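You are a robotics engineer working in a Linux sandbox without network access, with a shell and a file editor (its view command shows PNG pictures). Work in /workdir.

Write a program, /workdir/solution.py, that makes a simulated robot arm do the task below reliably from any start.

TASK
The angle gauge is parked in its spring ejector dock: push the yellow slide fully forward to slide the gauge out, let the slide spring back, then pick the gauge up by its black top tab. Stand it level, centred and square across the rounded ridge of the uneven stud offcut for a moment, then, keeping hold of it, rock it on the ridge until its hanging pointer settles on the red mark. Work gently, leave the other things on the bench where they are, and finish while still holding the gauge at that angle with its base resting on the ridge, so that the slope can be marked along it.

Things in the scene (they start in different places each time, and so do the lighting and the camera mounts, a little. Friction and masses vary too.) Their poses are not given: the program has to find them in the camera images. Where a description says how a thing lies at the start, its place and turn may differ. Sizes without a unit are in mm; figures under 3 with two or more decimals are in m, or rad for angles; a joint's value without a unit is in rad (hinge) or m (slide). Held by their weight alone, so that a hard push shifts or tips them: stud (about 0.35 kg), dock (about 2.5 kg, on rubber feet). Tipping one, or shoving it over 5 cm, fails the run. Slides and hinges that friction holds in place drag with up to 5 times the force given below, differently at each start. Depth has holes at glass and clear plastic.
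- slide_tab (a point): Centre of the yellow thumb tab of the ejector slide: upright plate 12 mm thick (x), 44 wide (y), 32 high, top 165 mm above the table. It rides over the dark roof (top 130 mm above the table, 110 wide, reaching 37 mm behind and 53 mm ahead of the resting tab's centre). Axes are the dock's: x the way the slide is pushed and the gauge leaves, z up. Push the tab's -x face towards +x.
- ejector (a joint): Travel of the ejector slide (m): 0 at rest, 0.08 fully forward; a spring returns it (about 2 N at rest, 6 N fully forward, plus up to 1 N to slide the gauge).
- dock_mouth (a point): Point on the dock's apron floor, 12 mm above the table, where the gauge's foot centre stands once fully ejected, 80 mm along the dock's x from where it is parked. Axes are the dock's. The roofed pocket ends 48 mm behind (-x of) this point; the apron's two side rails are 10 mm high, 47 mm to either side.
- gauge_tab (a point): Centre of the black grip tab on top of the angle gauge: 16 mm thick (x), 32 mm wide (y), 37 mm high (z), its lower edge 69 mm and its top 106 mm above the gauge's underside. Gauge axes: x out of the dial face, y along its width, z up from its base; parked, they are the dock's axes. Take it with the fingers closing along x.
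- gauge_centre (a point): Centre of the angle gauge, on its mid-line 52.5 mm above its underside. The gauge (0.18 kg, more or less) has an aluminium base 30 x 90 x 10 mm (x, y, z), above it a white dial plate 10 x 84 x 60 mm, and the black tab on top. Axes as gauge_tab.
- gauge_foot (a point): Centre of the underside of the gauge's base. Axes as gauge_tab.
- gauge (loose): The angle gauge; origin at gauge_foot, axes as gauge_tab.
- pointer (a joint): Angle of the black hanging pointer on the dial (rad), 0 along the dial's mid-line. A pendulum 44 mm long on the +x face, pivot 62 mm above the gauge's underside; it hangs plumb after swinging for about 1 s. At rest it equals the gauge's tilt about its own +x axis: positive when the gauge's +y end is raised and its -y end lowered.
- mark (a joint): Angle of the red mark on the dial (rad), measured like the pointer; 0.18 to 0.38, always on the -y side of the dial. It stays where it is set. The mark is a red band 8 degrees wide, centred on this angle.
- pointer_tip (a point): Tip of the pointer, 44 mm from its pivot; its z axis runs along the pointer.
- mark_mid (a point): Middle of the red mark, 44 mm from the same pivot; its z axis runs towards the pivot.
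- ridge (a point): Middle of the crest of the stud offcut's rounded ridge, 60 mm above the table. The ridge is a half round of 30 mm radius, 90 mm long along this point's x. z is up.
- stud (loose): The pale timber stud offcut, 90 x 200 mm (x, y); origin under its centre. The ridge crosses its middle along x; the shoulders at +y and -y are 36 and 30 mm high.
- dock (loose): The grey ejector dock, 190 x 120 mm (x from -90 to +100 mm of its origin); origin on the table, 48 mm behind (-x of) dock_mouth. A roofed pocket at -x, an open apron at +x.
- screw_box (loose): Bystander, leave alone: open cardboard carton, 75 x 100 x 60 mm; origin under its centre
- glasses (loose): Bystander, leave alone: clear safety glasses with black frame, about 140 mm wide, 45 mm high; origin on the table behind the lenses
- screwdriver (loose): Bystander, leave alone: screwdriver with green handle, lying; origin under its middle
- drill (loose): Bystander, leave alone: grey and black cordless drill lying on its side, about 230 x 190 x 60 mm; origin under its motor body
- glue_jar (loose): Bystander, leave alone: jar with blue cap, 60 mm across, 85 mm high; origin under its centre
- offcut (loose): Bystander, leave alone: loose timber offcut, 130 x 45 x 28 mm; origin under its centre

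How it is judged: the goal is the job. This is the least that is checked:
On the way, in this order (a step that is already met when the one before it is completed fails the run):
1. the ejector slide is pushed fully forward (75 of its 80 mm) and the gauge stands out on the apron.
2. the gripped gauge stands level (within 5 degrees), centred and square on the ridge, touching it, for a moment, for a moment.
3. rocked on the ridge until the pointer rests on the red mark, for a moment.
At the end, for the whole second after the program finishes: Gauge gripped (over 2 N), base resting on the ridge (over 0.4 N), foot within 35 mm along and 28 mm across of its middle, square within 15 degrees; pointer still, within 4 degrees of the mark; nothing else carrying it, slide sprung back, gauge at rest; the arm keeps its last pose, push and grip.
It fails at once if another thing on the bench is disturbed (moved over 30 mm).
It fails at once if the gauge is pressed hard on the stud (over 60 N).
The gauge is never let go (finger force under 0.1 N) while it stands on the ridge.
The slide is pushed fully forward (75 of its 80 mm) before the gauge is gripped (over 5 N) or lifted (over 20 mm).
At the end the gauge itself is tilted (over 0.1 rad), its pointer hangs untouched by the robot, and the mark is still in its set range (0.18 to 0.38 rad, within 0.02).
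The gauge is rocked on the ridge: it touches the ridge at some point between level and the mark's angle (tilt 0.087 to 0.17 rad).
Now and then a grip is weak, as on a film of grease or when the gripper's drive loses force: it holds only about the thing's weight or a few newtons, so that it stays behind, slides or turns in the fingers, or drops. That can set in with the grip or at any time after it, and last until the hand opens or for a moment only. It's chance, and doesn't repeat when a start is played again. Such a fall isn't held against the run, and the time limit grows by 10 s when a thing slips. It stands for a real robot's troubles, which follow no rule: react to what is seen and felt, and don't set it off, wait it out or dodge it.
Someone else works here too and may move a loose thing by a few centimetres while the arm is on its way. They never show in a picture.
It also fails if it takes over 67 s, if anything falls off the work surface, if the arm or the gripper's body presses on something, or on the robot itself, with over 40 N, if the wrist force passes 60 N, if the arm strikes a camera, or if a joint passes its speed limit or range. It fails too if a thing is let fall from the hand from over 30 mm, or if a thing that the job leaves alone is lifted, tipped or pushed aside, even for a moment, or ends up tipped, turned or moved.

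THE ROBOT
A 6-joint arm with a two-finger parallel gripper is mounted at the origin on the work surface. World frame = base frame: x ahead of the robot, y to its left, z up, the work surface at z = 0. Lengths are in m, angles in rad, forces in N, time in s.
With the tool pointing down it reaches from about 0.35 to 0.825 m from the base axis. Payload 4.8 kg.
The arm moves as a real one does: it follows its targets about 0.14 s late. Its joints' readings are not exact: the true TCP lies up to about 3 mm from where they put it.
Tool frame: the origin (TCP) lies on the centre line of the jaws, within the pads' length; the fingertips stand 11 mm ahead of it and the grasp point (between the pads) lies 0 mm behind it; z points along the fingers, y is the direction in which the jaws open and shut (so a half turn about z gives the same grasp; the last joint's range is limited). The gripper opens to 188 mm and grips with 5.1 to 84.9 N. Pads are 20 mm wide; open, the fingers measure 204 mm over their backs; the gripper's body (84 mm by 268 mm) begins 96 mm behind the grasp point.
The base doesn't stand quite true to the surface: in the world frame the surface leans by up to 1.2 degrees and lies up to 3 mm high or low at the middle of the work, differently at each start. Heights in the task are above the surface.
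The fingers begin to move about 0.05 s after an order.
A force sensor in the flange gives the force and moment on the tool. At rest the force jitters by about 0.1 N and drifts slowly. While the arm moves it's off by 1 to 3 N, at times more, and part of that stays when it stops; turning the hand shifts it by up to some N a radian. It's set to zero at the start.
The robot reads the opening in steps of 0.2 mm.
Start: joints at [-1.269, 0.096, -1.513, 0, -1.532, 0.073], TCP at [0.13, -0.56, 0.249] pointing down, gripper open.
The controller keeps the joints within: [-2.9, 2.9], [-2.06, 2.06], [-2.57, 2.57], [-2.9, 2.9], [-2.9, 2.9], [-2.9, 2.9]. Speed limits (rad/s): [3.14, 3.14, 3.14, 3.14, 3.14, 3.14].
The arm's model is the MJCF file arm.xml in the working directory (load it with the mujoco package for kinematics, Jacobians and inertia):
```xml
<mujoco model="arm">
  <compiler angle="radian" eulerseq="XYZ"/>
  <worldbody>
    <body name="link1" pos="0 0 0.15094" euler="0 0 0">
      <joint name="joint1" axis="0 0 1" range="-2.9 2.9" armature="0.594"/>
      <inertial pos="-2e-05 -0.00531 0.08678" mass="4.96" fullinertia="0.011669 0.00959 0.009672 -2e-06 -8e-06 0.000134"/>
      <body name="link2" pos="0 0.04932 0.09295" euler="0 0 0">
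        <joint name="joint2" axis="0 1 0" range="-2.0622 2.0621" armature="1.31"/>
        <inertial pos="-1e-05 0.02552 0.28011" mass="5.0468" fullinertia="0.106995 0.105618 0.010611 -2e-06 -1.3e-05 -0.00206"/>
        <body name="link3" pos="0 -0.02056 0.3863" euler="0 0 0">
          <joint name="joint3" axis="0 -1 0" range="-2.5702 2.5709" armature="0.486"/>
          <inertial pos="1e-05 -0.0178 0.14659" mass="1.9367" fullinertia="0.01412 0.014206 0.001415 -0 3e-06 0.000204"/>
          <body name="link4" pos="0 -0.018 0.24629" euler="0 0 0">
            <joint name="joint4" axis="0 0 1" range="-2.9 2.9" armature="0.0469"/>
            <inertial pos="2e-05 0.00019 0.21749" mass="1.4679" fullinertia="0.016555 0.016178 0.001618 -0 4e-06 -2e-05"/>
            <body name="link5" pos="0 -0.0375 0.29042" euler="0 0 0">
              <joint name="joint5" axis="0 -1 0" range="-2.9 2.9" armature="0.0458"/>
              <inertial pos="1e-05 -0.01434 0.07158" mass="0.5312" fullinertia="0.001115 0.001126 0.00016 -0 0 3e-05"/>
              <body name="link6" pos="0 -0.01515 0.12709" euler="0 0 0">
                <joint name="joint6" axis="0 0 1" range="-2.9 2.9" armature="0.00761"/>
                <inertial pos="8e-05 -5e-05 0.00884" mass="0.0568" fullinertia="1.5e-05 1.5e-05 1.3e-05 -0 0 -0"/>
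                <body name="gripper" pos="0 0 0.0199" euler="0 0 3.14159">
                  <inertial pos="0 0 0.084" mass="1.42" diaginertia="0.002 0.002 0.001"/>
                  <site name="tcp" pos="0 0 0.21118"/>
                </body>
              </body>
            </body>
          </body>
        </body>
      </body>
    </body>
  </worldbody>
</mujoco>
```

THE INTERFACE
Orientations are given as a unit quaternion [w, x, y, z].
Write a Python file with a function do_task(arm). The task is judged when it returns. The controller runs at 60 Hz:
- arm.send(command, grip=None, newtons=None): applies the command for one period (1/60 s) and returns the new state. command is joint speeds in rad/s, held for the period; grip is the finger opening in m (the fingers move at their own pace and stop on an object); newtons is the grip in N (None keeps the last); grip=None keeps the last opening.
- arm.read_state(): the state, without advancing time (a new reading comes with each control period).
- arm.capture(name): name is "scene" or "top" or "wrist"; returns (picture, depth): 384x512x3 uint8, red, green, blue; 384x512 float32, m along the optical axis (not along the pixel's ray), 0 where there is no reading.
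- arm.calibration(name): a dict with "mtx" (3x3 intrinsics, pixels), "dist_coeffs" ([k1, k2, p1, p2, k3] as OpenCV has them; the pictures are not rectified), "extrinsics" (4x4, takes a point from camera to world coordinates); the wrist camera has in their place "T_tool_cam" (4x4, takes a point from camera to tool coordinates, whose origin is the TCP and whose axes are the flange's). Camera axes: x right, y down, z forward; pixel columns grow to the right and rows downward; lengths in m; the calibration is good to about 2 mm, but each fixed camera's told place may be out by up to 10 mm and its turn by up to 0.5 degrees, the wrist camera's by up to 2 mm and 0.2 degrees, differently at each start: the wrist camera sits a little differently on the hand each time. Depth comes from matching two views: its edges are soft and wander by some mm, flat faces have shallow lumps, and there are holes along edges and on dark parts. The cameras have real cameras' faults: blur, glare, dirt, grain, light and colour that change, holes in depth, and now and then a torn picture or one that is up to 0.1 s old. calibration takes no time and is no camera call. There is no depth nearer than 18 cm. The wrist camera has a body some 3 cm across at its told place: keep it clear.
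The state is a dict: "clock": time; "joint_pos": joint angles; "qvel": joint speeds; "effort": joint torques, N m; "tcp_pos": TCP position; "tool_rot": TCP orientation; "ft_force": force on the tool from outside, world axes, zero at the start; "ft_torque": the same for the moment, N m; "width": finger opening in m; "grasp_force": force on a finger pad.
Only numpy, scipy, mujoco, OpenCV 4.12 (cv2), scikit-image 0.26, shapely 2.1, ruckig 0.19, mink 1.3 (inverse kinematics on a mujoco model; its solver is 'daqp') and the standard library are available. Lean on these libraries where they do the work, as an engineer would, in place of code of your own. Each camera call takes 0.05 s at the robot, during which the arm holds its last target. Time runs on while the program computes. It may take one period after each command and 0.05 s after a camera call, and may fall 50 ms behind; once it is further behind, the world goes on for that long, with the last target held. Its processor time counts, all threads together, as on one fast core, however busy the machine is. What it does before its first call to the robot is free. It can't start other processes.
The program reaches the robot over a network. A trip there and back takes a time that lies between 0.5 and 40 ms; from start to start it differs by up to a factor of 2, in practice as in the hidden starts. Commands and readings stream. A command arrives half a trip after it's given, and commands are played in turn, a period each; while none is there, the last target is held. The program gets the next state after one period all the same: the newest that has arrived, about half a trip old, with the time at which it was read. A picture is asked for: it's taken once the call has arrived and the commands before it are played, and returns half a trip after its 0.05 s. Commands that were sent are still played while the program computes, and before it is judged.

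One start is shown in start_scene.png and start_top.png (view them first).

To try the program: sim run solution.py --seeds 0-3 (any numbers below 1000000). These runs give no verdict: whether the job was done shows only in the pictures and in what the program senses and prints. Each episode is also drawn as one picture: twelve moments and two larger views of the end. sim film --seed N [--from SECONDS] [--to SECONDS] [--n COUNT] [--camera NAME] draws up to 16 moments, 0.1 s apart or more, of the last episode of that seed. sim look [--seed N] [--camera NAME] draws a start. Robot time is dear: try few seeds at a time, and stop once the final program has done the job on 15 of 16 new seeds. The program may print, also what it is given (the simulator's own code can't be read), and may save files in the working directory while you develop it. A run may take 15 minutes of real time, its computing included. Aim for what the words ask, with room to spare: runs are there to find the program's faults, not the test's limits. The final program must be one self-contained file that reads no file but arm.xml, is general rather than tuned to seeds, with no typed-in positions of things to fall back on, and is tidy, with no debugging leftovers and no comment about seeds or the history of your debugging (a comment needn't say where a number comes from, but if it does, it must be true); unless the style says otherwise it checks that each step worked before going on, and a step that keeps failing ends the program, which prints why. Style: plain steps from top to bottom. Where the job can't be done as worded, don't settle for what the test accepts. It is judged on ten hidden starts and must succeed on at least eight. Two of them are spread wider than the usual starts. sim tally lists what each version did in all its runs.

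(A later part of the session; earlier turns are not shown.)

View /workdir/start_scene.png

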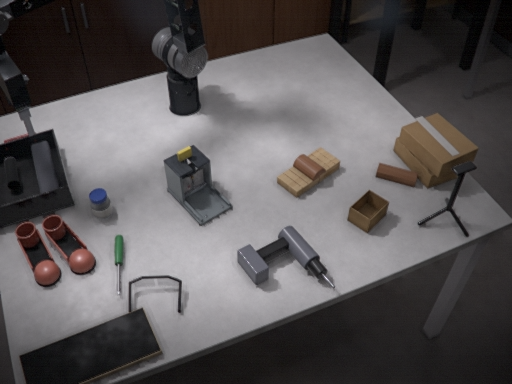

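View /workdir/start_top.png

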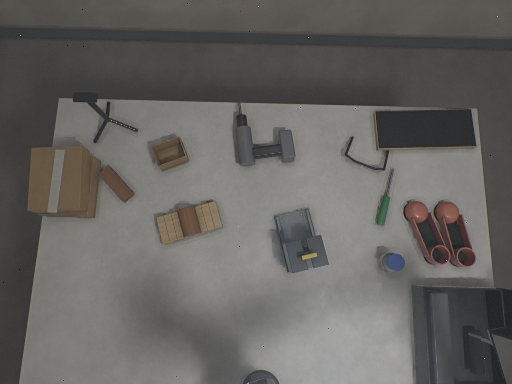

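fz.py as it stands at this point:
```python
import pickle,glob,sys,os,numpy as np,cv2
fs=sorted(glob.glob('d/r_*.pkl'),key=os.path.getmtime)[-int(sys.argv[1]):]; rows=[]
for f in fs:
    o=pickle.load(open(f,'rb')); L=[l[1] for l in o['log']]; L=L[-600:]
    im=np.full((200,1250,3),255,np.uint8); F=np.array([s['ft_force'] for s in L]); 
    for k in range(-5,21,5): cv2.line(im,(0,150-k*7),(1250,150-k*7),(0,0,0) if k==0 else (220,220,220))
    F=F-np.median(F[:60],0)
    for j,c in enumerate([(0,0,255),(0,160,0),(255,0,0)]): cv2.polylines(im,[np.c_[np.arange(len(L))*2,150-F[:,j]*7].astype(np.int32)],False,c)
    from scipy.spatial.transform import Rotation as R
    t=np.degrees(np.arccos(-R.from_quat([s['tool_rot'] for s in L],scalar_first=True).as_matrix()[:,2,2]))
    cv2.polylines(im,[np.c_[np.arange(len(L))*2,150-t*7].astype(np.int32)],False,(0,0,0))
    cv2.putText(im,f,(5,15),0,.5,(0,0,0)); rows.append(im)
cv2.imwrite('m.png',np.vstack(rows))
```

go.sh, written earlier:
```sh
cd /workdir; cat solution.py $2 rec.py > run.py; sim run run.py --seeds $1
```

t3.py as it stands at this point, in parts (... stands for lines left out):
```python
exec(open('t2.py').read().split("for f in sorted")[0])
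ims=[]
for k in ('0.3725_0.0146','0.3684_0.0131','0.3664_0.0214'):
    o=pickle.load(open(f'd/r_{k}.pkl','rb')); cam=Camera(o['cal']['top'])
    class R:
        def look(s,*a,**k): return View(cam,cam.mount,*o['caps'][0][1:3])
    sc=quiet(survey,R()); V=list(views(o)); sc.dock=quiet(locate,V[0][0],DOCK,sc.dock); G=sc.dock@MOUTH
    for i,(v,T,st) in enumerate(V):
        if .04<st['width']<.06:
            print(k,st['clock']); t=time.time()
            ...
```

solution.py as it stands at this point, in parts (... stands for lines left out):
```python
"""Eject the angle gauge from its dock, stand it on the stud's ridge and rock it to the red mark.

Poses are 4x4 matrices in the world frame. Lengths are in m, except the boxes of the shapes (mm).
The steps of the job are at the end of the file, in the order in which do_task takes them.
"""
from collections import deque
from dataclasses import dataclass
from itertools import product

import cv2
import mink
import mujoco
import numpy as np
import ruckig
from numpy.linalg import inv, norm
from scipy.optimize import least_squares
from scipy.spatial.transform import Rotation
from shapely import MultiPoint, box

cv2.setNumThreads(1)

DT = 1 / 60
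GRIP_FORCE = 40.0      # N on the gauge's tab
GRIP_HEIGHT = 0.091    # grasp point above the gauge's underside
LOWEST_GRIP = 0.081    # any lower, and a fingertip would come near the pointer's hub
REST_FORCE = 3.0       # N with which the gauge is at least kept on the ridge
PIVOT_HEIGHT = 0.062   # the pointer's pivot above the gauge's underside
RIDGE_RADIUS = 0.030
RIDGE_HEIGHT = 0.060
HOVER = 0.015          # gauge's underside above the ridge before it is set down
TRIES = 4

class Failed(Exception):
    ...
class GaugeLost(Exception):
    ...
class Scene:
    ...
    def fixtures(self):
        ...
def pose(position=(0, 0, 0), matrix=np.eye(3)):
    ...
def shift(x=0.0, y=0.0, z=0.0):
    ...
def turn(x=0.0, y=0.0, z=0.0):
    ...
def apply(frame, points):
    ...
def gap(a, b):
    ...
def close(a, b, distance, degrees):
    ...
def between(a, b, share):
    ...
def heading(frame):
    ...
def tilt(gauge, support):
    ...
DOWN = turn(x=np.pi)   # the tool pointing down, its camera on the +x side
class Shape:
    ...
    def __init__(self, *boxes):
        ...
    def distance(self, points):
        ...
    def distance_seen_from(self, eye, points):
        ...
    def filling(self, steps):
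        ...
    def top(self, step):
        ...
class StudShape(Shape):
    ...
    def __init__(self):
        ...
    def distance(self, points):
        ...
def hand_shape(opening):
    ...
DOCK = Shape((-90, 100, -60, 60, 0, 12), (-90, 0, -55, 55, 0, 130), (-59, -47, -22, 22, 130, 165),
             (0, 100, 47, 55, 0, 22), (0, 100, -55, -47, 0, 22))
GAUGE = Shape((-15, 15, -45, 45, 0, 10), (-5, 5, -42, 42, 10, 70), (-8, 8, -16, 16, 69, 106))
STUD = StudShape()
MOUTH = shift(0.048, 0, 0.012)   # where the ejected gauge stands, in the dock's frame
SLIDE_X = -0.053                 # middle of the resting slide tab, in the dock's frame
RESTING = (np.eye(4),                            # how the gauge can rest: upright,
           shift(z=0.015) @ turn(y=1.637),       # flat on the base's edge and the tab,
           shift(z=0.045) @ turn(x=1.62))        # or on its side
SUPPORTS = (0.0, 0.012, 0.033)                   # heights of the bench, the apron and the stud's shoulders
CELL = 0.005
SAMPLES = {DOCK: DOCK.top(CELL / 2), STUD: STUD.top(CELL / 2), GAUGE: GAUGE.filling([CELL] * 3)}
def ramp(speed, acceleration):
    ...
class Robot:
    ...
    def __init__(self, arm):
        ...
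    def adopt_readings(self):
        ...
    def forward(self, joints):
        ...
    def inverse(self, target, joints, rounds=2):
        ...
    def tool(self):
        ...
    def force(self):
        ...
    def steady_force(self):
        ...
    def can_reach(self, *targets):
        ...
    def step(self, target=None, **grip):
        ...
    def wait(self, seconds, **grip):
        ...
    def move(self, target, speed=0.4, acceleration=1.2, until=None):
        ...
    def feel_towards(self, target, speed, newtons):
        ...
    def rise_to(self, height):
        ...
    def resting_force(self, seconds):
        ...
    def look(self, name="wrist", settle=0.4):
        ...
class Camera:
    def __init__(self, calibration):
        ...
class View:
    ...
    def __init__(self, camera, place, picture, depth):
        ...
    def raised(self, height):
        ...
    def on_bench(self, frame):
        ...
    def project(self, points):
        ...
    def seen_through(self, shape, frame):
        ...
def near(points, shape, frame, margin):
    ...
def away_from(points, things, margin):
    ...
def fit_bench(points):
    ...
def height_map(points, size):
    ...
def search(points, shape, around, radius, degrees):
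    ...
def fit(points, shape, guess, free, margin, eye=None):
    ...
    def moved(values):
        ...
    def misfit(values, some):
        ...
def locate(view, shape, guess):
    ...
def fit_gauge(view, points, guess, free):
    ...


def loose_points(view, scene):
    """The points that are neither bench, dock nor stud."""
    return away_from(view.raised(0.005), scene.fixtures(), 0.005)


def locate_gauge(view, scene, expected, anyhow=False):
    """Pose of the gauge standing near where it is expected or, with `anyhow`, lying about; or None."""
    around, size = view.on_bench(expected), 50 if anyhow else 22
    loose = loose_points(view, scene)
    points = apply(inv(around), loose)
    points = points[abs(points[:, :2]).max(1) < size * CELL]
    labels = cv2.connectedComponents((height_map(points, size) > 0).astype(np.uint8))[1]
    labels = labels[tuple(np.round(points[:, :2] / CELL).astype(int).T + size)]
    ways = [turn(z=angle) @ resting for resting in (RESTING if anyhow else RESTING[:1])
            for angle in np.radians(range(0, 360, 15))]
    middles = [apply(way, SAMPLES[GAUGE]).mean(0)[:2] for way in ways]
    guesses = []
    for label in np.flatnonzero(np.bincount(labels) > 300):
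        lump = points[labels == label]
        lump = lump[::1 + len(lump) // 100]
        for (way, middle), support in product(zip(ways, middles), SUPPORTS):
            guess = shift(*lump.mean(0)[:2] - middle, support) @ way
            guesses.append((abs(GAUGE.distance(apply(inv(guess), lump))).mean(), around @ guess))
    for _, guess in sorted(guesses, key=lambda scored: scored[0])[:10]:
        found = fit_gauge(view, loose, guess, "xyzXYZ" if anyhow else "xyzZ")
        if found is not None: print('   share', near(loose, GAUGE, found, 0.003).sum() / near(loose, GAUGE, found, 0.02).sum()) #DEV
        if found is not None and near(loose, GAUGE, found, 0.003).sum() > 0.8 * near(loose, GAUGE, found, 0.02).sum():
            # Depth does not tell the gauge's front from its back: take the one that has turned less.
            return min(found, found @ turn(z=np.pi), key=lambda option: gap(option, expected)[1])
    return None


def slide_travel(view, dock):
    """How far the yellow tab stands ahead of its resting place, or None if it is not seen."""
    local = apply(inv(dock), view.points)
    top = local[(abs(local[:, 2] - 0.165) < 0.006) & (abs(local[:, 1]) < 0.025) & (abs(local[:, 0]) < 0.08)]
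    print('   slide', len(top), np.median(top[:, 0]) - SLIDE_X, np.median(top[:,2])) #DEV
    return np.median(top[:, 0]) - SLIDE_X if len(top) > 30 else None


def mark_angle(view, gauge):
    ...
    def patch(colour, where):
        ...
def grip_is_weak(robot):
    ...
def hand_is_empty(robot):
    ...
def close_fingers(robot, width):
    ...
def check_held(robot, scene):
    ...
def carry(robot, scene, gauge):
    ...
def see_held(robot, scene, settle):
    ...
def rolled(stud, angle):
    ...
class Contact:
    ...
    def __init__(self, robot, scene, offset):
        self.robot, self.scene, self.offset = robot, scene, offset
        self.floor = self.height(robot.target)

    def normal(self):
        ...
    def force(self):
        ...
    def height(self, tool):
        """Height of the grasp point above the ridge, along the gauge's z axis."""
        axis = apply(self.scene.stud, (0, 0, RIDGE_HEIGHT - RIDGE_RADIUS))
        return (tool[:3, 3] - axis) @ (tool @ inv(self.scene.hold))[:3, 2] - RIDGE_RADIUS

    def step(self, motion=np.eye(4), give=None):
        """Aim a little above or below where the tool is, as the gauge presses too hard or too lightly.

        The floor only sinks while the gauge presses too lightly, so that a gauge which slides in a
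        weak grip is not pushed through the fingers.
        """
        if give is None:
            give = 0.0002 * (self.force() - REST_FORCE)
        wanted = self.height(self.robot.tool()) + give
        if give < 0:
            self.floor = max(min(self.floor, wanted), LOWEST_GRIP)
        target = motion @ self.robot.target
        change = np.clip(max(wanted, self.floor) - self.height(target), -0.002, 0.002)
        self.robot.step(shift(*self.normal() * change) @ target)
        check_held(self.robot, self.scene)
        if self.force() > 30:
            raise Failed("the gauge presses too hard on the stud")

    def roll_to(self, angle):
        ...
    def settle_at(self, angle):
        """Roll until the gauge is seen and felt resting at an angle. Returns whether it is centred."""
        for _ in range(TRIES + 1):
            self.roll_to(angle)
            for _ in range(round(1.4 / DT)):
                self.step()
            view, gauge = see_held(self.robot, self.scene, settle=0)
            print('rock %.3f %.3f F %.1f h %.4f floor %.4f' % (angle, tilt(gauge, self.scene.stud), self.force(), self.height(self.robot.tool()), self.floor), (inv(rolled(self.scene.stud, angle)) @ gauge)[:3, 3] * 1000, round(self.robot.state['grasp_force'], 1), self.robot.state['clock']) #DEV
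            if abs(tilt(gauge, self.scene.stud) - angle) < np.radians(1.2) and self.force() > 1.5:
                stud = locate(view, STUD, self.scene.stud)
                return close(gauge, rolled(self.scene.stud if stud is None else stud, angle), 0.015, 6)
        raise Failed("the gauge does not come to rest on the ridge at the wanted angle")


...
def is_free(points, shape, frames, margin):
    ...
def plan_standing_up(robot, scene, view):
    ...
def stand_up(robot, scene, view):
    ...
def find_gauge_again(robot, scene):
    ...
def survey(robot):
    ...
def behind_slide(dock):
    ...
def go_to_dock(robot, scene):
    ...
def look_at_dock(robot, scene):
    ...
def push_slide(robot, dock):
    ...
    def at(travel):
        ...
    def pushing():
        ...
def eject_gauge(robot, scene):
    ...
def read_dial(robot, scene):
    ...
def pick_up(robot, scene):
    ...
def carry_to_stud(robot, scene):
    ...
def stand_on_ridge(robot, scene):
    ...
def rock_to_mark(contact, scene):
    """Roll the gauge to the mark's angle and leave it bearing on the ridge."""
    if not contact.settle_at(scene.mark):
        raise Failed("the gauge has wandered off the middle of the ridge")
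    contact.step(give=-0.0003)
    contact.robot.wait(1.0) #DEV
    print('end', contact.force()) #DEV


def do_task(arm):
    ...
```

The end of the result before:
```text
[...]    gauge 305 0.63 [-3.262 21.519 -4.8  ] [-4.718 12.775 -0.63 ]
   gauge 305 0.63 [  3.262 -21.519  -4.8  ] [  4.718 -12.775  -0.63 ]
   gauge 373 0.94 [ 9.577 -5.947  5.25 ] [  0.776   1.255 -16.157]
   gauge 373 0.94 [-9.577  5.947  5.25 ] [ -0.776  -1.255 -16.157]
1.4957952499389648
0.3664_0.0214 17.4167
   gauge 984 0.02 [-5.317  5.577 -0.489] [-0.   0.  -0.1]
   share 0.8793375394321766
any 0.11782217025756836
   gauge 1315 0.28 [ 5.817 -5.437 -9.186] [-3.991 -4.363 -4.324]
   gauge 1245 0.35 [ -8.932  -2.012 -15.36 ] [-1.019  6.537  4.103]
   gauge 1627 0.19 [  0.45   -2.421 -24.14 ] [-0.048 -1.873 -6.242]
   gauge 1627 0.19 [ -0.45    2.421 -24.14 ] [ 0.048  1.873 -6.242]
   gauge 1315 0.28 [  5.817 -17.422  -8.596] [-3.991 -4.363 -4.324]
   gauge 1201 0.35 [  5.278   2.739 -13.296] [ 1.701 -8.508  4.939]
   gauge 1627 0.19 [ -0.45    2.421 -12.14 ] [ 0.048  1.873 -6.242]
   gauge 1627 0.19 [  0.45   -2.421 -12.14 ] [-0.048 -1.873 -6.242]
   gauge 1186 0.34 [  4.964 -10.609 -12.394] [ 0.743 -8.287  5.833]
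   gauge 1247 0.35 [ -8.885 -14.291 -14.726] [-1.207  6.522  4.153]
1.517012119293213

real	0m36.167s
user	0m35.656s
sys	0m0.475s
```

```bash
cd /workdir; export OMP_NUM_THREADS=1 OPENBLAS_NUM_THREADS=1; cat > t3.py <<'E'
exec(open('t2.py').read().split("for f in sorted")[0])
for k in ('0.3725_0.0146','0.3684_0.0131','0.4111_0.0050'):
    o=pickle.load(open(f'd/r_{k}.pkl','rb')); cam=Camera(o['cal']['top'])
    class R:
        def look(s,*a,**k): return View(cam,cam.mount,*o['caps'][0][1:3])
    sc=quiet(survey,R()); V=list(views(o)); sc.dock=quiet(locate,V[0][0],DOCK,sc.dock); G=sc.dock@MOUTH; n=0
    for i,(v,T,st) in enumerate(V):
        if abs(st['width']-.12)<.005:
            J=jig(G)
            if quiet(locate_gauge,v,sc,J) is None and n<2: n+=1; print(k,st['clock']); locate_gauge(v,sc,J)
        if k=='0.3725_0.0146' and st['clock']>21:
            H=T@inv(shift(z=.088)@turn(z=np.pi/2)@DOWN); P=v.points; v.points=away_from(P,[(GAUGE,H)],.015); sc.stud=quiet(locate,v,STUD,sc.stud); v.points=P
            print(st['clock'],[g(quiet(fit_gauge,v,loose_points(v,sc),H@shift(0,0,.088)@turn(x=a)@shift(0,0,z),'xyzX'),H) for a in (-.4,-.2,0,.2) for z in(-.1,-.088,-.08)])
E
python t3.py
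```

```text
0.3725_0.0146 14.2083
   gauge 2499 0.64 [ 16.251 -26.864  -6.959] [  0.     -0.    -31.606]
   gauge 2499 0.64 [-16.251  26.864  -6.959] [  0.      0.    -31.606]
   gauge 3276 0.67 [30.638 16.571 -6.971] [  0.     -0.    -14.774]
   gauge 3276 0.67 [-30.638 -16.571  -6.971] [ -0.     -0.    -14.774]
   gauge 2784 0.66 [-29.278   2.669  -6.988] [ 0.     0.    -7.147]
   gauge 2784 0.66 [29.278 -2.669 -6.988] [ 0.     0.    -7.147]
   gauge 2521 0.65 [ 20.426 -20.089  -6.947] [  0.    -0.   -23.74]
   gauge 2521 0.65 [-20.426  20.089  -6.947] [ -0.     0.   -23.74]
   gauge 2637 0.66 [ 26.04  -12.257  -7.043] [ -0.     -0.    -15.561]
   gauge 2637 0.66 [-26.04   12.257  -7.043] [ -0.     -0.    -15.561]
0.3725_0.0146 14.4167
   gauge 2839 0.67 [ 26.48  -28.307  -7.055] [ -0.      0.    -17.181]
   gauge 2839 0.67 [-26.48   28.307  -7.055] [ -0.      0.    -17.181]
   gauge 3148 0.67 [-17.927 -23.155  26.03 ] [-0.    0.    5.38]
   gauge 3140 0.67 [-19.553 -24.174  13.989] [-0.     0.     3.085]
   gauge 3148 0.67 [17.927 23.155 26.03 ] [ 0.   -0.    5.38]
   gauge 3140 0.67 [19.553 24.174 13.989] [ 0.    -0.     3.085]
   gauge 2875 0.66 [  9.044 -39.137  -6.989] [  0.     -0.    -48.088]
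   gauge 2875 0.66 [-9.044 39.137 -6.989] [  0.      0.    -48.088]
   gauge 2897 0.67 [ 20.789 -34.495  -7.   ] [  0.     -0.    -31.202]
   gauge 2897 0.67 [-20.789  34.495  -7.   ] [ -0.      0.    -31.202]
21.6333 ['5.7/4.2', '5.7/4.2', '5.7/4.2', '5.7/4.2', '5.7/4.2', '5.7/4.2', '5.7/4.2', '5.7/4.2', '5.7/4.2', '5.7/4.2', '5.7/4.2', '5.7/4.2']
22.625 ['7.1/5.0', '7.1/5.0', '7.1/5.0', '7.1/5.0', '7.1/5.0', '7.1/5.0', '7.1/5.0', '7.1/5.0', '7.1/5.0', '7.1/5.0', '7.1/5.0', '7.1/5.0']
25.9583 ['7.6/5.4', '7.6/5.4', '7.6/5.4', '7.6/5.4', '7.6/5.4', '7.6/5.4', '7.6/5.4', '7.6/5.4', '7.6/5.4', '7.6/5.4', '7.6/5.4', '7.6/5.4']
30.275 ['8.0/5.4', '8.0/5.4', '8.0/5.4', '8.0/5.4', '8.0/5.4', '8.0/5.4', '8.0/5.4', '8.0/5.4', '8.0/5.4', '8.0/5.4', '8.0/5.4', '8.0/5.4']
31.875 ['8.0/5.3', '8.0/5.3', '8.0/5.3', '8.0/5.3', '8.0/5.3', '8.0/5.3', '8.0/5.3', '8.0/5.3', '8.0/5.3', '8.0/5.3', '8.0/5.3', '8.0/5.3']
33.575 ['7.9/5.3', '7.9/5.3', '7.9/5.3', '7.9/5.3', '7.9/5.3', '7.9/5.3', '7.9/5.3', '7.9/5.3', '7.9/5.3', '7.9/5.3', '7.9/5.3', '7.9/5.3']
35.0917 ['8.1/5.6', '8.1/5.6', '8.1/5.6', '8.1/5.6', '8.1/5.6', '8.1/5.6', '8.1/5.6', '8.1/5.6', '8.1/5.6', '8.1/5.6', '8.1/5.6', '8.1/5.6']
36.7417 ['7.6/5.1', '7.6/5.1', '7.6/5.1', '7.6/5.1', '7.6/5.1', '7.6/5.1', '7.6/5.1', '7.6/5.1', '7.6/5.1', '7.6/5.1', '7.6/5.1', '7.6/5.1']
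0.4111_0.0050 14.0417
   gauge 2616 0.66 [32.503 23.026 32.801] [  0.      0.    -21.378]
   gauge 2616 0.66 [-32.503 -23.026  32.801] [ -0.     -0.    -21.378]
   gauge 2666 0.66 [-17.089 -37.586  32.788] [ 0.    -0.     8.065]
   gauge 2666 0.66 [17.089 37.586 32.788] [-0.    -0.     8.065]
   gauge 1208 0.19 [ 19.396  26.793 -18.553] [  0.      0.    -21.236]
   gauge 1208 0.19 [-19.396 -26.793 -18.553] [ -0.     -0.    -21.236]
   gauge 2634 0.66 [ -6.79  -39.976  32.727] [ 0.    -0.    23.631]
   gauge 2634 0.66 [ 6.79  39.976 32.727] [-0.     0.    23.631]
   gauge 1185 0.19 [ -5.017 -34.18  -17.507] [-0.    -0.     8.633]
   gauge 1190 0.19 [  4.911  34.396 -17.526] [-0.     0.     8.599]
```

```bash
cd /workdir; python - <<'E'
s=open('solution.py').read()
def rep(a,b):
    global s
    assert a in s,a
    s=s.replace(a,b)
def block(a,b,new):
    global s
    i=s.index(a); j=s.index(b,i) if b else len(s); s=s[:i]+new+s[j:]
block("def locate_gauge","def slide_travel",'''def gauge_guesses(points, around, radius, restings):
    """Poses in which the gauge might explain a lump of the points, the nearest lump first."""
    size = round(radius / CELL)
    points = apply(inv(around), points)
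    points = points[abs(points[:, :2]).max(1) < radius]
    labels = cv2.connectedComponents((height_map(points, size) > 0).astype(np.uint8))[1]
    labels = labels[tuple(np.round(points[:, :2] / CELL).astype(int).T + size)]
    lumps = [points[labels == label] for label in np.flatnonzero(np.bincount(labels) > 400)]
    lumps = [lump[::len(lump) // 100] for lump in lumps]
    for lump, resting in product(sorted(lumps, key=lambda lump: norm(lump.mean(0)[:2]))[:4], restings):
        middle = apply(resting, SAMPLES[GAUGE]).mean(0)
        options = [shift(*lump.mean(0)[:2], support) @ turn(z=angle) @ shift(*-middle[:2]) @ resting
                   for angle, support in product(np.radians(range(0, 360, 15)), SUPPORTS)]
        options.sort(key=lambda option: abs(GAUGE.distance(apply(inv(option), lump))).mean())
        yield from (around @ option for option in options[:3])


def locate_gauge(view, scene, expected, anyhow=False):
    """Pose of the gauge standing near where it is expected or, with `anyhow`, lying about; or None."""
    points, around = loose_points(view, scene), view.on_bench(expected)
    if anyhow:
        free, guesses = "xyzXYZ", gauge_guesses(points, around, 0.25, RESTING)
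    else:
        free = "xyzZ"
        guesses = chain([pose(expected[:3, 3], around[:3, :3])], gauge_guesses(points, around, 0.11, RESTING[:1]))
    for guess in guesses:
        found = fit_gauge(view, points, guess, free)
        if found is not None: print('   share', round(near(points, GAUGE, found, 0.003).sum() / near(points, GAUGE, found, 0.015).sum(), 2)) #DEV
        if found is not None and near(points, GAUGE, found, 0.003).sum() > 0.75 * near(points, GAUGE, found, 0.015).sum():
            # Depth does not tell the gauge's front from its back: take the one that has turned less.
            return min(found, found @ turn(z=np.pi), key=lambda option: gap(option, expected)[1])
    return None


''')
rep("import product","import chain, product")
open('solution.py','w').write(s)
E
export OMP_NUM_THREADS=1 OPENBLAS_NUM_THREADS=1; time python t2.py | sed 's/ m0\.[0-9]*//g'
```

```text
0.3402_-0.0077 -0.17 0.21 dock 8.1/1.1 0.6/0.5 G3.8/0.3 D2.5/0.7 G2.0/0.4 G2.0/0.4 G1.9/0.3 G1.9/0.3 G1.9/0.3 G1.8/0.3 G1.7/0.5 G1.7/0.4 G1.7/0.4 G1.7/0.4 G1.5/0.1 G1.5/0.3 G1.6/0.4 G1.5/0.4 G1.5/0.3 G1.5/0.2 G1.5/0.3 G1.5/0.2 G1.6/0.2 G1.5/0.3
0.3585_0.0151 0.00 -0.21 dock 11.2/3.0 0.4/0.4 G1.9/0.1 D1.4/0.2 G2.2/0.2 G2.3/0.2 G2.2/0.1 G2.3/0.3 D2.1/0.5 H1.3/0.1 S0.5/0.3 H1.4/0.2 S0.1/0.0 H1.2/0.0 S0.3/0.0 H1.3/0.1 S0.7/0.3
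0.3664_0.0214 -0.17 0.31 dock 13.9/1.4 0.6/0.7 G2.5/0.9 D2.8/1.1 G1.4/0.3 G1.3/0.4 G1.4/0.1 G1.9/0.2 D3.4/3.0 H0.9/0.4 S0.1/0.0 H0.5/0.3 S0.5/0.1 H0.6/0.4 S0.3/0.1 H0.5/0.2 S0.2/0.0 H1.1/0.4 S0.2/0.1
0.3684_0.0131 -0.17 -0.21 dock 5.8/4.1 0.2/0.0 G1.5/0.5 D2.4/0.7 G1.5/0.5 G2.3/0.4 G1.9/0.5 G3.1/0.8 D2.8/1.1 H0.8/0.1 S1.7/0.4 H1.1/0.2 S0.1/0.0 H0.8/0.0 S0.9/0.2 H1.1/0.0 S1.1/0.4
0.3725_0.0146 -0.17 -0.21 dock 8.6/4.4 0.5/0.3 G1.3/0.2 D1.5/0.5 G3.1/0.1 G3.2/0.2 G3.1/0.2 G2.4/0.1 D1.9/1.2 H5.7/4.1 S0.1/0.0 H7.1/5.0 S0.2/0.2 H11.4/7.6 S0.0/0.1 H7.9/5.4 S0.2/0.1 H7.7/5.2 S0.8/0.4 H3.9/2.8 S0.1/0.0 H8.0/5.5 S0.7/0.0 H7.8/5.2 S0.6/0.2
0.3878_0.0330 0.17 0.31 dock 15.7/0.4 0.1/0.0 G1.8/0.2 D2.0/0.3 G0.6/0.1 G0.8/0.1 G0.7/0.1 G0.8/0.1 G0.6/0.1 G1.2/0.1 G1.1/0.2 G0.8/0.1 G1.0/0.2 G0.9/0.2
0.3985_0.0312 -0.17 -0.21 dock 12.4/3.3 0.7/0.6 G2.4/0.1 D2.6/0.2 G3.2/0.2 G3.1/0.1 G3.3/0.2 G3.2/0.1 G3.2/0.1 G3.1/0.3 G3.2/0.1 G3.2/0.1 G3.2/0.1 G3.0/0.1 G3.0/0.2 G3.0/0.1 G3.0/0.0 G2.9/0.2 G3.3/0.0 G2.8/0.2 G2.6/0.0 G2.8/0.1 G2.7/0.1 G2.8/0.1
0.4111_0.0050 0.17 0.31 dock 5.9/1.4 0.5/0.5 G1.9/0.0 D1.8/0.4 G2.5/0.3 G2.4/0.3 G2.5/0.1 G2.6/0.3 G2.5/0.4 G2.7/0.1 G2.6/0.4 G2.6/0.3 G2.6/0.2 G2.5/0.1 G2.5/0.4 G2.4/0.4 G2.5/0.3 G2.4/0.5 G2.4/0.4

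real	0m18.202s
user	0m17.673s
sys	0m0.469s
```

```bash
cd /workdir; sh go.sh 6-9 | grep -v '^       \(share\|slide\)'; python fz.py 4
```

View /workdir/m.png

```text
seed 6: ran (32.62 s, 0.55 s of it while the program computed)
  peaks (forces smoothed over 0.04 s; joint_speed as a share of its limit): {'wrist_N': 12.62, 'joint_speed': 0.51}
  printed:
    survey [0.63  0.11  0.002] 0.17 [ 0.51  -0.275  0.005] 0.31 0.1524122807017544 0.16458333333333333
       locate 9856 0.07 [0.006 0.027] [0.625 0.113 0.002]
    push 6.6 True [ 0.083 -0.     0.003] [0.082 0.002 0.002]
       locate 8135 0.08 [0.    0.006] [0.625 0.113 0.002]
       gauge 1390 0.01 [-1.453  0.837  0.395] [-0.     0.     0.474]
    out [-1.453  0.837  0.395]
       gauge 3246 0.0 [0.549 0.48  1.661] [ 0.    -0.    -0.026]
       mark [  0.445   0.311  -0.302 -14.74   39.333   0.376]
       gauge 3255 0.0 [ 0.07  -0.498  0.05 ] [ 0.  -0.  -0.1]
       mark [  0.388   0.338  -0.282 -15.022  40.164   0.376]
       gauge 3271 0.0 [-0.061 -0.581  0.086] [-0.    -0.     0.064]
       mark [  0.43    0.363   0.033 -14.122  39.318   0.368]
       gauge 904 0.01 [ 0.133 -1.363 -1.039] [ 0.     0.    -0.118]
       gauge 1435 0.0 [-0.273  2.723  0.553] [-0.12  0.   -0.  ]
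       gauge 1417 0.0 [ 0.    -0.444  0.169] [-0.316  0.    -0.   ]
       locate 4917 0.03 [0.008 0.056] [ 0.508 -0.268  0.002]
    touch [-1.083 -1.637  0.396] 23.7833
       gauge 1456 0.0 [-0.     0.133  0.045] [ 0.112  0.    -0.   ]
    rock 0.000 0.002 F 6.4 h 0.0906 floor 0.0902 [-0.967 -1.614  0.379] 40.0 25.5
       locate 5095 0.02 [0.    0.002] [ 0.508 -0.268  0.002]
       gauge 1448 0.0 [ 0.    -0.081 -0.111] [ 0.007 -0.    -0.   ]
    rock 0.376 0.367 F 9.3 h 0.0908 floor 0.0902 [ 0.476 -4.471  0.394] 40.0 30.2583
       locate 4361 0.03 [0.    0.011] [ 0.508 -0.268  0.003]
    end 9.083063808909628
    Done: the gauge rests on the ridge at the mark, 21.5 degrees.
    saved 0.4111_0.0050
seed 7: ran (32.02 s, 0.46 s of it while the program computed)
  peaks (forces smoothed over 0.04 s; joint_speed as a share of its limit): {'wrist_N': 13.11, 'joint_speed': 0.5}
  printed:
    survey [ 0.555 -0.095 -0.002] -0.17 [0.55  0.23  0.003] 0.21 0.16776315789473684 0.16354166666666667
       locate 9713 0.09 [0.008 0.021] [ 0.547 -0.094 -0.001]
       locate 9910 0.08 [0.001 0.009] [ 0.547 -0.092 -0.001]
    push 6.7 True [ 0.083 -0.     0.002] [ 0.082 -0.001  0.003]
       locate 8147 0.1 [0.001 0.004] [ 0.547 -0.093 -0.001]
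       gauge 1363 0.01 [-1.904  2.263 -0.147] [0.    0.    0.168]
    out [-1.904  2.263 -0.147]
       gauge 3461 0.0 [ 1.352 -1.468  1.689] [-0.    -0.     0.158]
       mark [  0.472   0.69    0.095 -10.37   40.555   0.261]
       gauge 3462 0.0 [ 0.274 -0.357  0.071] [ 0.    -0.    -0.022]
       mark [  0.47    0.72   -0.387 -10.815  40.584   0.26 ]
       gauge 3438 0.0 [ 0.018 -0.988  0.109] [-0.    -0.    -0.186]
       mark [ 0.478  0.691  0.567 -9.873 40.616  0.26 ]
       gauge 910 0.01 [-1.387 -1.722 -1.321] [-0.     0.    -0.266]
       gauge 1391 0.0 [-0.564  0.372  0.304] [ 0.006  0.    -0.   ]
       gauge 1342 0.0 [-0.043 -0.274  0.028] [-0.179 -0.    -0.   ]
       locate 4790 0.05 [0.002 0.026] [0.551 0.23  0.005]
    touch [ 0.033  0.836 -0.776] 24.0
       gauge 1391 0.0 [0.069 0.136 0.04 ] [-0.008  0.     0.   ]
    rock 0.000 -0.000 F 5.8 h 0.0898 floor 0.0892 [ 0.185  0.594 -0.804] 39.9 25.7167
       locate 4970 0.05 [0.001 0.007] [0.551 0.23  0.005]
       gauge 1440 0.0 [-0.145 -0.169  0.023] [-0.023  0.    -0.   ]
    rock 0.260 0.260 F 5.7 h 0.0895 floor 0.0892 [-0.068  0.241 -1.116] 39.9 29.6333
       locate 4404 0.03 [0.001 0.009] [0.551 0.23  0.005]
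    end 8.28934706718466
    Done: the gauge rests on the ridge at the mark, 14.9 degrees.
    saved 0.3402_-0.0077
seed 8: ran (33.3 s, 0.64 s of it while the program computed)
  peaks (forces smoothed over 0.04 s; joint_speed as a share of its limit): {'wrist_N': 14.73, 'joint_speed': 0.53}; upsets: ['stud was moved 16 mm at 21.4 s']
  printed:
    survey [0.54  0.125 0.002] -0.17 [ 0.46  -0.165  0.003] -0.21 0.19188596491228072 0.17083333333333334
       locate 9514 0.07 [0.013 0.058] [ 0.533  0.135 -0.002]
       locate 9924 0.09 [0.001 0.004] [ 0.533  0.134 -0.001]
    push 7.0 True [ 0.082 -0.     0.002] [0.082 0.001 0.002]
       locate 8074 0.08 [0.001 0.006] [ 0.533  0.135 -0.001]
       gauge 1403 0.0 [-1.429  0.668  0.425] [ 0.    -0.    -0.018]
    out [-1.429  0.668  0.425]
       gauge 3493 0.0 [0.091 0.447 2.118] [0.    0.    0.332]
       mark [  0.408   0.345  -0.427 -10.672  39.533   0.262]
       gauge 3530 0.0 [ 0.02  -1.125 -0.016] [ 0.   -0.   -0.05]
       mark [ 0.409  0.36   0.694 -9.38  38.932  0.262]
       gauge 3522 0.0 [0.02  0.666 0.039] [ 0.    -0.    -0.129]
       mark [  0.416   0.356   0.053 -10.226  39.658   0.262]
       gauge 904 0.01 [-0.166 -2.799 -1.704] [ 0.    -0.    -0.423]
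       gauge 1463 0.0 [-1.072  1.79   0.612] [-0.089 -0.     0.   ]
       gauge 1411 0.0 [ 0.258 -0.236  0.043] [-0.044 -0.    -0.   ]
       locate 5669 0.04 [0.021 0.03 ] [ 0.465 -0.145 -0.   ]
       gauge 1444 0.0 [-0.245  0.445 -0.032] [ 0.217 -0.    -0.   ]
       locate 4763 0.03 [0.001 0.014] [ 0.466 -0.145 -0.   ]
    touch [ 0.177 -1.491  0.067] 25.2083
       gauge 1400 0.0 [ 0.119 -0.172  0.117] [-0.122  0.     0.   ]
    rock 0.000 -0.002 F 4.6 h 0.0904 floor 0.0897 [ 0.316 -1.69   0.159] 39.9 26.925
       locate 5103 0.02 [0.001 0.003] [ 0.466 -0.145 -0.   ]
       gauge 1384 0.0 [-0.288 -0.194 -0.032] [-0.192 -0.    -0.   ]
    rock 0.262 0.259 F 3.5 h 0.0903 floor 0.0897 [-0.226 -2.114 -0.052] 39.9 30.9333
       locate 4612 0.04 [0.001 0.003] [ 0.465 -0.144 -0.   ]
    end 3.908387956208396
    Done: the gauge rests on the ridge at the mark, 15.0 degrees.
    saved 0.3985_0.0312
seed 9: ran (35.6 s, 0.64 s of it while the program computed)
  peaks (forces smoothed over 0.04 s; joint_speed as a share of its limit): {'wrist_N': 11.94, 'joint_speed': 0.53}; upsets: ['stud was moved 22 mm at 21.2 s']
  printed:
    survey [ 0.67  -0.08  -0.002] 0.17 [ 0.5    0.195 -0.002] 0.31 0.2050438596491228 0.10625
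       locate 9918 0.07 [0.015 0.016] [ 0.656 -0.085  0.   ]
       locate 9956 0.08 [0.    0.005] [ 0.656 -0.085  0.   ]
    push 6.6 True [0.084 0.    0.003] [0.081 0.002 0.002]
       locate 8160 0.09 [0.001 0.006] [ 0.656 -0.085  0.   ]
       gauge 1395 0.01 [-1.65   0.91  -0.019] [0.    0.    0.282]
    out [-1.65   0.91  -0.019]
       gauge 2888 0.0 [ 0.511 -1.687  0.058] [-0.    -0.     0.323]
       mark [  0.282   0.234   0.334 -12.741  38.969   0.342]
       gauge 2922 0.0 [0.363 0.452 0.337] [-0.    -0.    -0.039]
       mark [  0.283   0.266  -0.052 -12.771  38.521   0.336]
       gauge 2879 0.0 [0.009 0.713 0.045] [ 0.    -0.    -0.149]
       mark [  0.276   0.244  -0.264 -13.443  39.418   0.341]
       gauge 866 0.02 [-0.241 -0.308 -0.362] [ 0.    -0.    -0.443]
       gauge 1382 0.0 [0.455 1.837 0.093] [-0.183  0.    -0.   ]
       gauge 1375 0.0 [-0.175  0.069  0.115] [ 0.059  0.    -0.   ]
       locate 4842 0.08 [0.039 0.031] [0.464 0.18  0.001]
       gauge 1372 0.0 [ 0.277  0.153 -0.011] [ 0.011  0.    -0.   ]
       locate 4813 0.04 [0.002 0.016] [0.466 0.181 0.001]
    touch [ 0.324 -0.865 -0.621] 25.2083
       gauge 1420 0.0 [-0.32  -0.127  0.026] [-0.032  0.    -0.   ]
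    rock 0.000 -0.001 F 5.1 h 0.0901 floor 0.0896 [ 0.34  -1.278 -0.636] 39.9 26.925
       locate 4955 0.06 [0.001 0.002] [0.465 0.181 0.   ]
       gauge 1410 0.0 [ 0.151 -0.158 -0.029] [-0.051  0.     0.   ]
    rock 0.341 0.340 F 1.3 h 0.0901 floor 0.0896 [ 0.296 -1.803 -0.658] 39.9 31.45
       gauge 1411 0.0 [ 0.023 -0.158  0.052] [-0.107  0.     0.   ]
    rock 0.341 0.339 F 2.4 h 0.0901 floor 0.0896 [ 0.285 -1.482 -0.622] 39.9 33.1667
       locate 4260 0.03 [0.001 0.008] [0.466 0.181 0.001]
    end 2.4778522155602145
    Done: the gauge rests on the ridge at the mark, 19.5 degrees.
    saved 0.3878_0.0330
seed 6 drawn, picture: /workdir/pics/film_23_6.png
seed 7 drawn, picture: /workdir/pics/film_23_7.png
seed 8 drawn, picture: /workdir/pics/film_23_8.png
seed 9 drawn, picture: /workdir/pics/film_23_9.png
4 run
```

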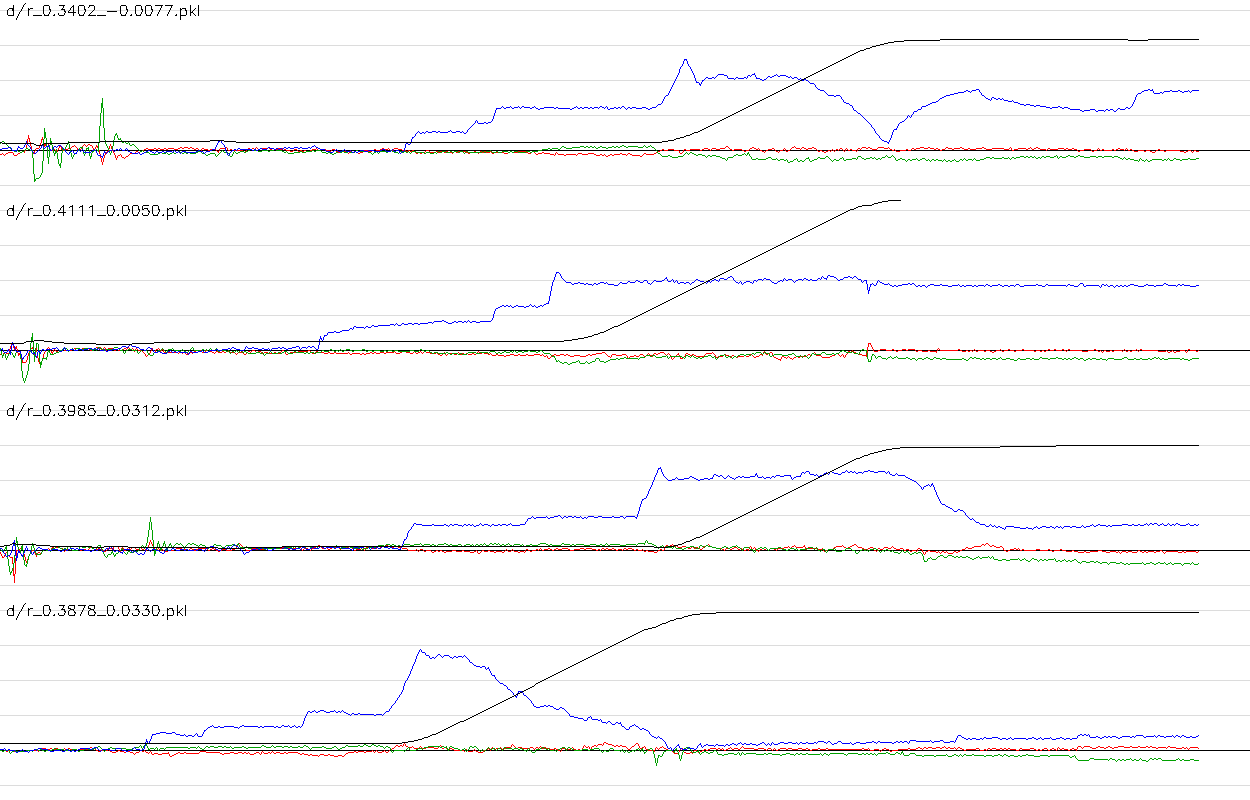

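```bash
cd /workdir; python - <<'E'
s=open('solution.py').read()
def rep(a,b):
    global s
    assert a in s,a
    s=s.replace(a,b)
rep("REST_FORCE = 3.0       # N with which the gauge is at least kept on the ridge","REST_FORCE = 5.0       # N with which the gauge should rest on the ridge\nSURE_FORCE = 3.0       # N that are surely contact, and not the sensor's drift")
rep("self.floor = self.height(robot.target)","self.floor = max(self.height(robot.tool()) - 0.0015, LOWEST_GRIP)")
rep('''        The floor only sinks while the gauge presses too lightly, so that a gauge which slides in a
        weak grip is not pushed through the fingers.''','''        The floor under that aim only sinks while contact is in doubt, so that a gauge which slides
        in a weak grip is not pushed through the fingers.''')
rep('''            give = 0.0002 * (self.force() - REST_FORCE)
''','''            excess = self.force() - REST_FORCE
            give = excess * (0.00022 if excess > 0 else 0.0004)
''')
rep("        if give < 0:\n","        if self.force() < SURE_FORCE:\n")
rep("< np.radians(1.2) and self.force() > 1.5:","< np.radians(1.2) and bears:")
rep("            print('rock","            bears = self.force() > (SURE_FORCE if self.floor > LOWEST_GRIP else 1.0)\n            print('rock")
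rep("give=-0.0003","give=-0.0005")
open('solution.py','w').write(s)
E
cat > drop.py <<'E'

class _Drop:
    def __init__(s,a): s.a=a; s.p=None; s.n=None; s.d=DROP_AT
    def __getattr__(s,n): return getattr(s.a,n)
    def send(s,c,grip=None,newtons=None):
        st=s.a.read_state()
        if s.p is None and .012<st['width']<.02 and st['grasp_force']>30 and st['clock']>12: s.p=st['tcp_pos'].copy()
        if s.n is None and s.p is not None and np.linalg.norm((st['tcp_pos']-s.p)[:2])>s.d: s.n=0; print('INJECT',st['clock'])
        if s.n is not None:
            s.n+=1
            if s.n==1: grip=.021
            if s.n==14: grip=0.
        return s.a.send(c,grip=grip,newtons=newtons)
_do0=do_task
def do_task(arm): _do0(_Drop(arm))
DROP_AT=0.09
E
sh go.sh 9-10 drop.py | grep -v '^       \(share\|slide\|mark\)'
```

```text
seed 9: ran (42.77 s, 0.91 s of it while the program computed)
  peaks (forces smoothed over 0.04 s; joint_speed as a share of its limit): {'wrist_N': 12.47, 'joint_speed': 0.53}; upsets: ['stud was moved 22 mm at 30.0 s']
  printed:
    survey [ 0.67  -0.08  -0.002] 0.17 [ 0.5    0.195 -0.002] 0.31 0.2050438596491228 0.10625
       locate 9918 0.07 [0.015 0.016] [ 0.656 -0.085  0.   ]
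       locate 9955 0.09 [0.    0.006] [ 0.656 -0.085  0.   ]
    push 6.8 True [0.084 0.    0.003] [0.081 0.002 0.002]
       locate 8123 0.09 [0.001 0.004] [ 0.656 -0.085  0.   ]
       gauge 1413 0.01 [-1.562  0.593 -0.013] [0.    0.    0.085]
    out [-1.562  0.593 -0.013]
       gauge 2885 0.0 [ 0.745 -1.202  0.195] [-0.     0.     0.266]
       gauge 2899 0.0 [0.017 0.185 0.093] [ 0.    -0.     0.101]
       gauge 2936 0.0 [0.21  0.777 0.086] [ 0.    -0.    -0.054]
       gauge 906 0.01 [-0.048 -0.789 -0.182] [-0.    -0.     0.196]
       gauge 1397 0.0 [0.651 1.99  0.005] [-0.207 -0.     0.   ]
    INJECT 20.3917
    Looking for the gauge again: the gauge has left the fingers.
       locate 5028 0.04 [0.002 0.005] [ 0.654 -0.086  0.   ]
       locate 430 0.03 [0.032 0.025] [0.493 0.164 0.001]
       gauge 909 0.01 [-3.262  1.802 -0.452] [-0.139 -0.221  0.095]
       gauge 872 0.02 [ 0.802 -0.815  0.1  ] [-0.     0.     0.987]
       gauge 1426 0.0 [0.65  1.759 0.212] [-0.008 -0.    -0.   ]
       gauge 1362 0.0 [-0.148 -0.144  0.148] [-0.08 -0.   -0.  ]
       locate 4914 0.08 [0.038 0.024] [0.465 0.181 0.001]
       gauge 1387 0.0 [ 0.092  0.101 -0.021] [ 0.136  0.    -0.   ]
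       locate 4758 0.04 [0.001 0.003] [0.466 0.181 0.001]
    touch [ 0.458 -1.063 -0.635] 34.0833
       gauge 1400 0.0 [-0.21  -0.216  0.121] [-0.313 -0.     0.   ]
    rock 0.000 -0.006 F 7.9 h 0.0899 floor 0.0885 [ 0.311 -1.288 -0.591] 39.8 35.8
       locate 5011 0.03 [0.    0.002] [0.466 0.181 0.   ]
       gauge 1345 0.0 [ 0.219 -0.084 -0.064] [ 0.043 -0.    -0.   ]
    rock 0.339 0.340 F 3.4 h 0.0879 floor 0.0874 [ 0.506 -1.483 -2.715] 39.8 40.3833
       locate 4508 0.05 [0.007 0.002] [0.463 0.187 0.001]
    end 3.615010781717126
    Done: the gauge rests on the ridge at the mark, 19.4 degrees.
    saved 0.3878_0.0330
seed 10: ran (36.59 s, 6.05 s of it while the program computed)
  peaks (forces smoothed over 0.04 s; joint_speed as a share of its limit): {'wrist_N': 12.49, 'joint_speed': 0.52}
  printed:
    survey [0.56  0.145 0.004] -0.17 [ 0.505 -0.195 -0.   ] 0.21 0.18201754385964913 0.165625
       locate 9654 0.07 [0.008 0.046] [0.553 0.148 0.001]
       locate 9984 0.08 [0.001 0.012] [0.553 0.148 0.001]
    push 6.7 True [ 0.082 -0.     0.002] [0.082 0.001 0.003]
       locate 8180 0.08 [0.001 0.013] [0.553 0.149 0.001]
       gauge 1379 0.01 [-1.452  0.026  0.263] [0.    0.    0.711]
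    out [-1.452  0.026  0.263]
       gauge 3511 0.0 [ 0.117 -1.311  2.095] [-0.    -0.    -0.118]
       gauge 3500 0.0 [-0.258  0.381 -0.03 ] [ 0.    -0.    -0.071]
       gauge 3494 0.0 [0.133 1.011 0.021] [ 0.    -0.     0.054]
       gauge 878 0.02 [-1.036 -4.509 -1.836] [ 0.    -0.    -0.243]
       gauge 1450 0.0 [-1.853  2.186  0.618] [-0.15  0.    0.  ]
    INJECT 20.5
    Looking for the gauge again: the gauge has left the fingers.
       locate 6106 0.01 [0.002 0.011] [0.552 0.149 0.002]
       locate 3651 0.04 [0.005 0.031] [ 0.502 -0.191 -0.001]
       gauge 798 0.67 [-12.589 -10.181   6.656] [-8.912 -1.854 -2.167]
       gauge 798 0.67 [12.589 10.181  6.656] [ 8.912  1.854 -2.167]
       gauge 1298 0.67 [-3.88  28.212  2.944] [  0.742   0.223 -17.737]
       gauge 915 0.21 [ -2.515 -10.352  15.154] [  1.067  20.915 -22.484]
       gauge 1412 0.32 [8.283 3.181 0.625] [ 2.192 -3.04   4.523]
       gauge 1313 0.31 [ 9.056 -1.412 16.665] [  4.082 -10.435  10.236]
       gauge 782 0.19 [  4.392 -15.999   1.468] [ -3.706 -10.64  -60.196]
       gauge 829 0.2 [  3.47  -28.272   3.11 ] [ -4.532 -11.058 -59.871]
       gauge 800 0.21 [ -4.109 -16.336   8.045] [-11.927   0.954 -60.484]
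       gauge 226 0.88 [  7.442 -11.215   8.825] [ 15.311  -6.782 -16.612]
       gauge 226 0.88 [-7.441 11.215  8.825] [-15.311   6.781 -16.616]
       gauge 232 0.88 [-9.234 12.026  7.774] [-16.248   4.102  -7.374]
       gauge 289 0.66 [-6.358 -1.471  2.52 ] [ 3.073 11.816 10.65 ]
       gauge 278 0.72 [-6.634  1.315 -5.29 ] [12.13  10.166 12.221]
       gauge 288 0.65 [ -6.375 -10.834   4.324] [-11.536  13.033   8.064]
       gauge 117 0.71 [-7.039 -4.48   0.122] [10.082  7.931 18.647]
       gauge 101 0.7 [ 7.321 -4.828 -1.878] [ 14.152  -7.874 -12.064]
       gauge 304 0.71 [-20.6   -33.625  20.215] [12.711 34.914 62.399]
       locate 5926 0.01 [0.    0.001] [0.552 0.149 0.002]
       locate 3692 0.05 [0.    0.001] [ 0.502 -0.192 -0.001]
       gauge 771 0.58 [ 7.269 18.816  6.974] [ 7.806  2.769 25.986]
       gauge 771 0.58 [ -7.269 -18.816   6.974] [-7.806 -2.769 25.986]
       gauge 756 0.58 [11.507 16.234  6.847] [ 7.786  3.298 12.327]
       gauge 1205 0.29 [ 9.214 12.808 -0.029] [ 7.4   -4.284  5.257]
       gauge 1323 0.26 [ 7.657  8.156 -3.112] [-3.17  -2.517  0.118]
       gauge 845 0.21 [ -3.589 -18.941  20.002] [-14.612  19.354 -25.894]
       gauge 684 0.18 [ -3.482 -17.798   4.623] [-13.432   3.736 -57.386]
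       gauge 730 0.15 [ -1.952 -27.181  -5.5  ] [-10.881   3.629 -57.199]
       gauge 752 0.15 [  4.297 -17.111  -7.664] [ -6.178  -6.937 -57.555]
       gauge 198 0.88 [  4.419 -12.641   7.32 ] [ 15.974  -5.234 -21.765]
       gauge 198 0.88 [-4.433 12.639  7.32 ] [-15.955   5.31  -21.774]
       gauge 201 0.88 [-7.401 11.229  7.373] [-16.812   2.48   -6.906]
       gauge 288 0.63 [-6.466  2.908  5.959] [ 6.719 12.708 10.879]
       gauge 288 0.63 [-6.58  11.624  7.852] [21.465 11.29  13.496]
       gauge 287 0.63 [-6.487 -6.037  6.35 ] [-8.045 13.948  8.151]
       gauge 140 0.42 [  1.723 -14.359   5.069] [ 18.853  -2.402 -25.072]
       gauge 116 0.71 [-5.58  -4.421 -0.439] [10.146  5.117 20.12 ]
       gauge 258 0.7 [-19.603 -34.223  21.673] [12.069 34.653 61.979]
       locate 6133 0.02 [0.    0.001] [0.552 0.149 0.001]
       locate 3680 0.05 [0.001 0.002] [ 0.502 -0.191 -0.001]
       gauge 1315 0.67 [-13.41   17.809   2.783] [ 1.087  0.21  -2.439]
       gauge 1315 0.67 [ 13.41  -17.809   2.783] [-1.087 -0.21  -2.439]
       gauge 1318 0.67 [  8.091 -20.869   2.817] [ -0.924   0.208 -17.23 ]
       gauge 1469 0.33 [ 8.338  9.507 -3.285] [ 4.816 -3.085  1.89 ]
       gauge 1717 0.21 [ 8.027 24.851 -8.595] [ 7.271 -2.542 -0.212]
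       gauge 885 0.21 [ -3.289 -25.944  21.75 ] [-14.073  18.497 -26.079]
       gauge 802 0.21 [  3.266 -19.779   5.117] [ -7.99  -10.333 -60.465]
       gauge 795 0.21 [  2.104 -31.473   3.783] [ -7.375  -9.753 -61.341]
       gauge 814 0.21 [  1.54  -18.957   5.728] [-13.344  -1.74  -59.786]
       gauge 245 0.88 [  5.827 -11.227   8.18 ] [ 15.699  -6.238 -19.599]
       gauge 245 0.88 [-5.828 11.221  8.182] [-15.7     6.235 -19.6  ]
       gauge 245 0.88 [ 8.475 -9.461  8.143] [16.306 -4.076 -4.9  ]
       gauge 295 0.67 [-7.498 -3.311  0.125] [ 1.979 13.02  11.152]
       gauge 286 0.7 [-7.085  1.67  -6.207] [11.36  10.683 12.864]
       gauge 295 0.67 [ -7.64  -13.182   2.362] [-12.581  14.371   8.402]
       gauge 115 0.71 [-7.357 -5.134  1.804] [ 9.814  6.829 19.037]
       gauge 303 0.7 [-20.536 -34.035  21.366] [13.065 35.471 61.812]
       gauge 115 0.66 [ 6.114 -6.415  2.98 ] [ 15.343  -8.583 -25.553]
       locate 6046 0.02 [0.    0.001] [0.552 0.148 0.002]
       locate 3664 0.04 [0.    0.002] [ 0.502 -0.192 -0.001]
       gauge 803 0.25 [-20.798 -19.483   3.296] [-50.472  50.979  25.003]
       gauge 803 0.25 [20.798 19.483  3.296] [ 50.472 -50.979  25.003]
       gauge 1203 0.6 [ 12.679 -16.088   2.87 ] [ -0.894   0.466 -17.867]
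       gauge 1397 0.29 [ 9.844 25.462 -4.846] [12.5   -4.616  3.238]
       gauge 1457 0.26 [  9.614  15.863 -10.402] [-0.335 -3.875  1.931]
       gauge 944 0.33 [-3.526 -9.714  7.676] [-1.746 21.142 -4.297]
       gauge 755 0.21 [  4.886 -23.099   7.113] [-11.894 -11.525 -61.055]
       gauge 799 0.23 [ -0.016 -35.062   3.464] [-13.314  -8.761 -58.851]
       gauge 781 0.2 [  0.668 -20.932   0.835] [-16.059   0.218 -58.747]
       gauge 209 0.89 [ 2.803 -9.425  8.191] [ 16.938  -2.693 -21.884]
       gauge 209 0.89 [-2.803  9.425  8.191] [-16.938   2.693 -21.884]
       gauge 191 0.84 [-5.288 10.346  2.928] [-23.175   8.671 -17.414]
       gauge 275 0.63 [-7.337  2.241  5.287] [ 6.193 13.185 10.571]
       gauge 276 0.64 [-7.573 10.058  6.171] [20.094 11.914 13.049]
       gauge 279 0.63 [-7.227 -5.964  5.961] [-7.992 14.361  8.069]
       gauge 119 0.66 [ 8.887 -6.425  5.665] [ 14.927 -10.216 -25.336]
       gauge 102 0.69 [-6.337 -4.2    1.252] [10.664  5.084 19.998]
       gauge 284 0.69 [-19.791 -34.158  23.002] [12.485 35.66  60.515]
    Stopped: the gauge cannot be found, or stood up again.
    saved 0.4122_0.0009
seed 9 drawn, picture: /workdir/pics/film_25_9.png
seed 10 drawn, picture: /workdir/pics/film_25_10.png
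2 run
```

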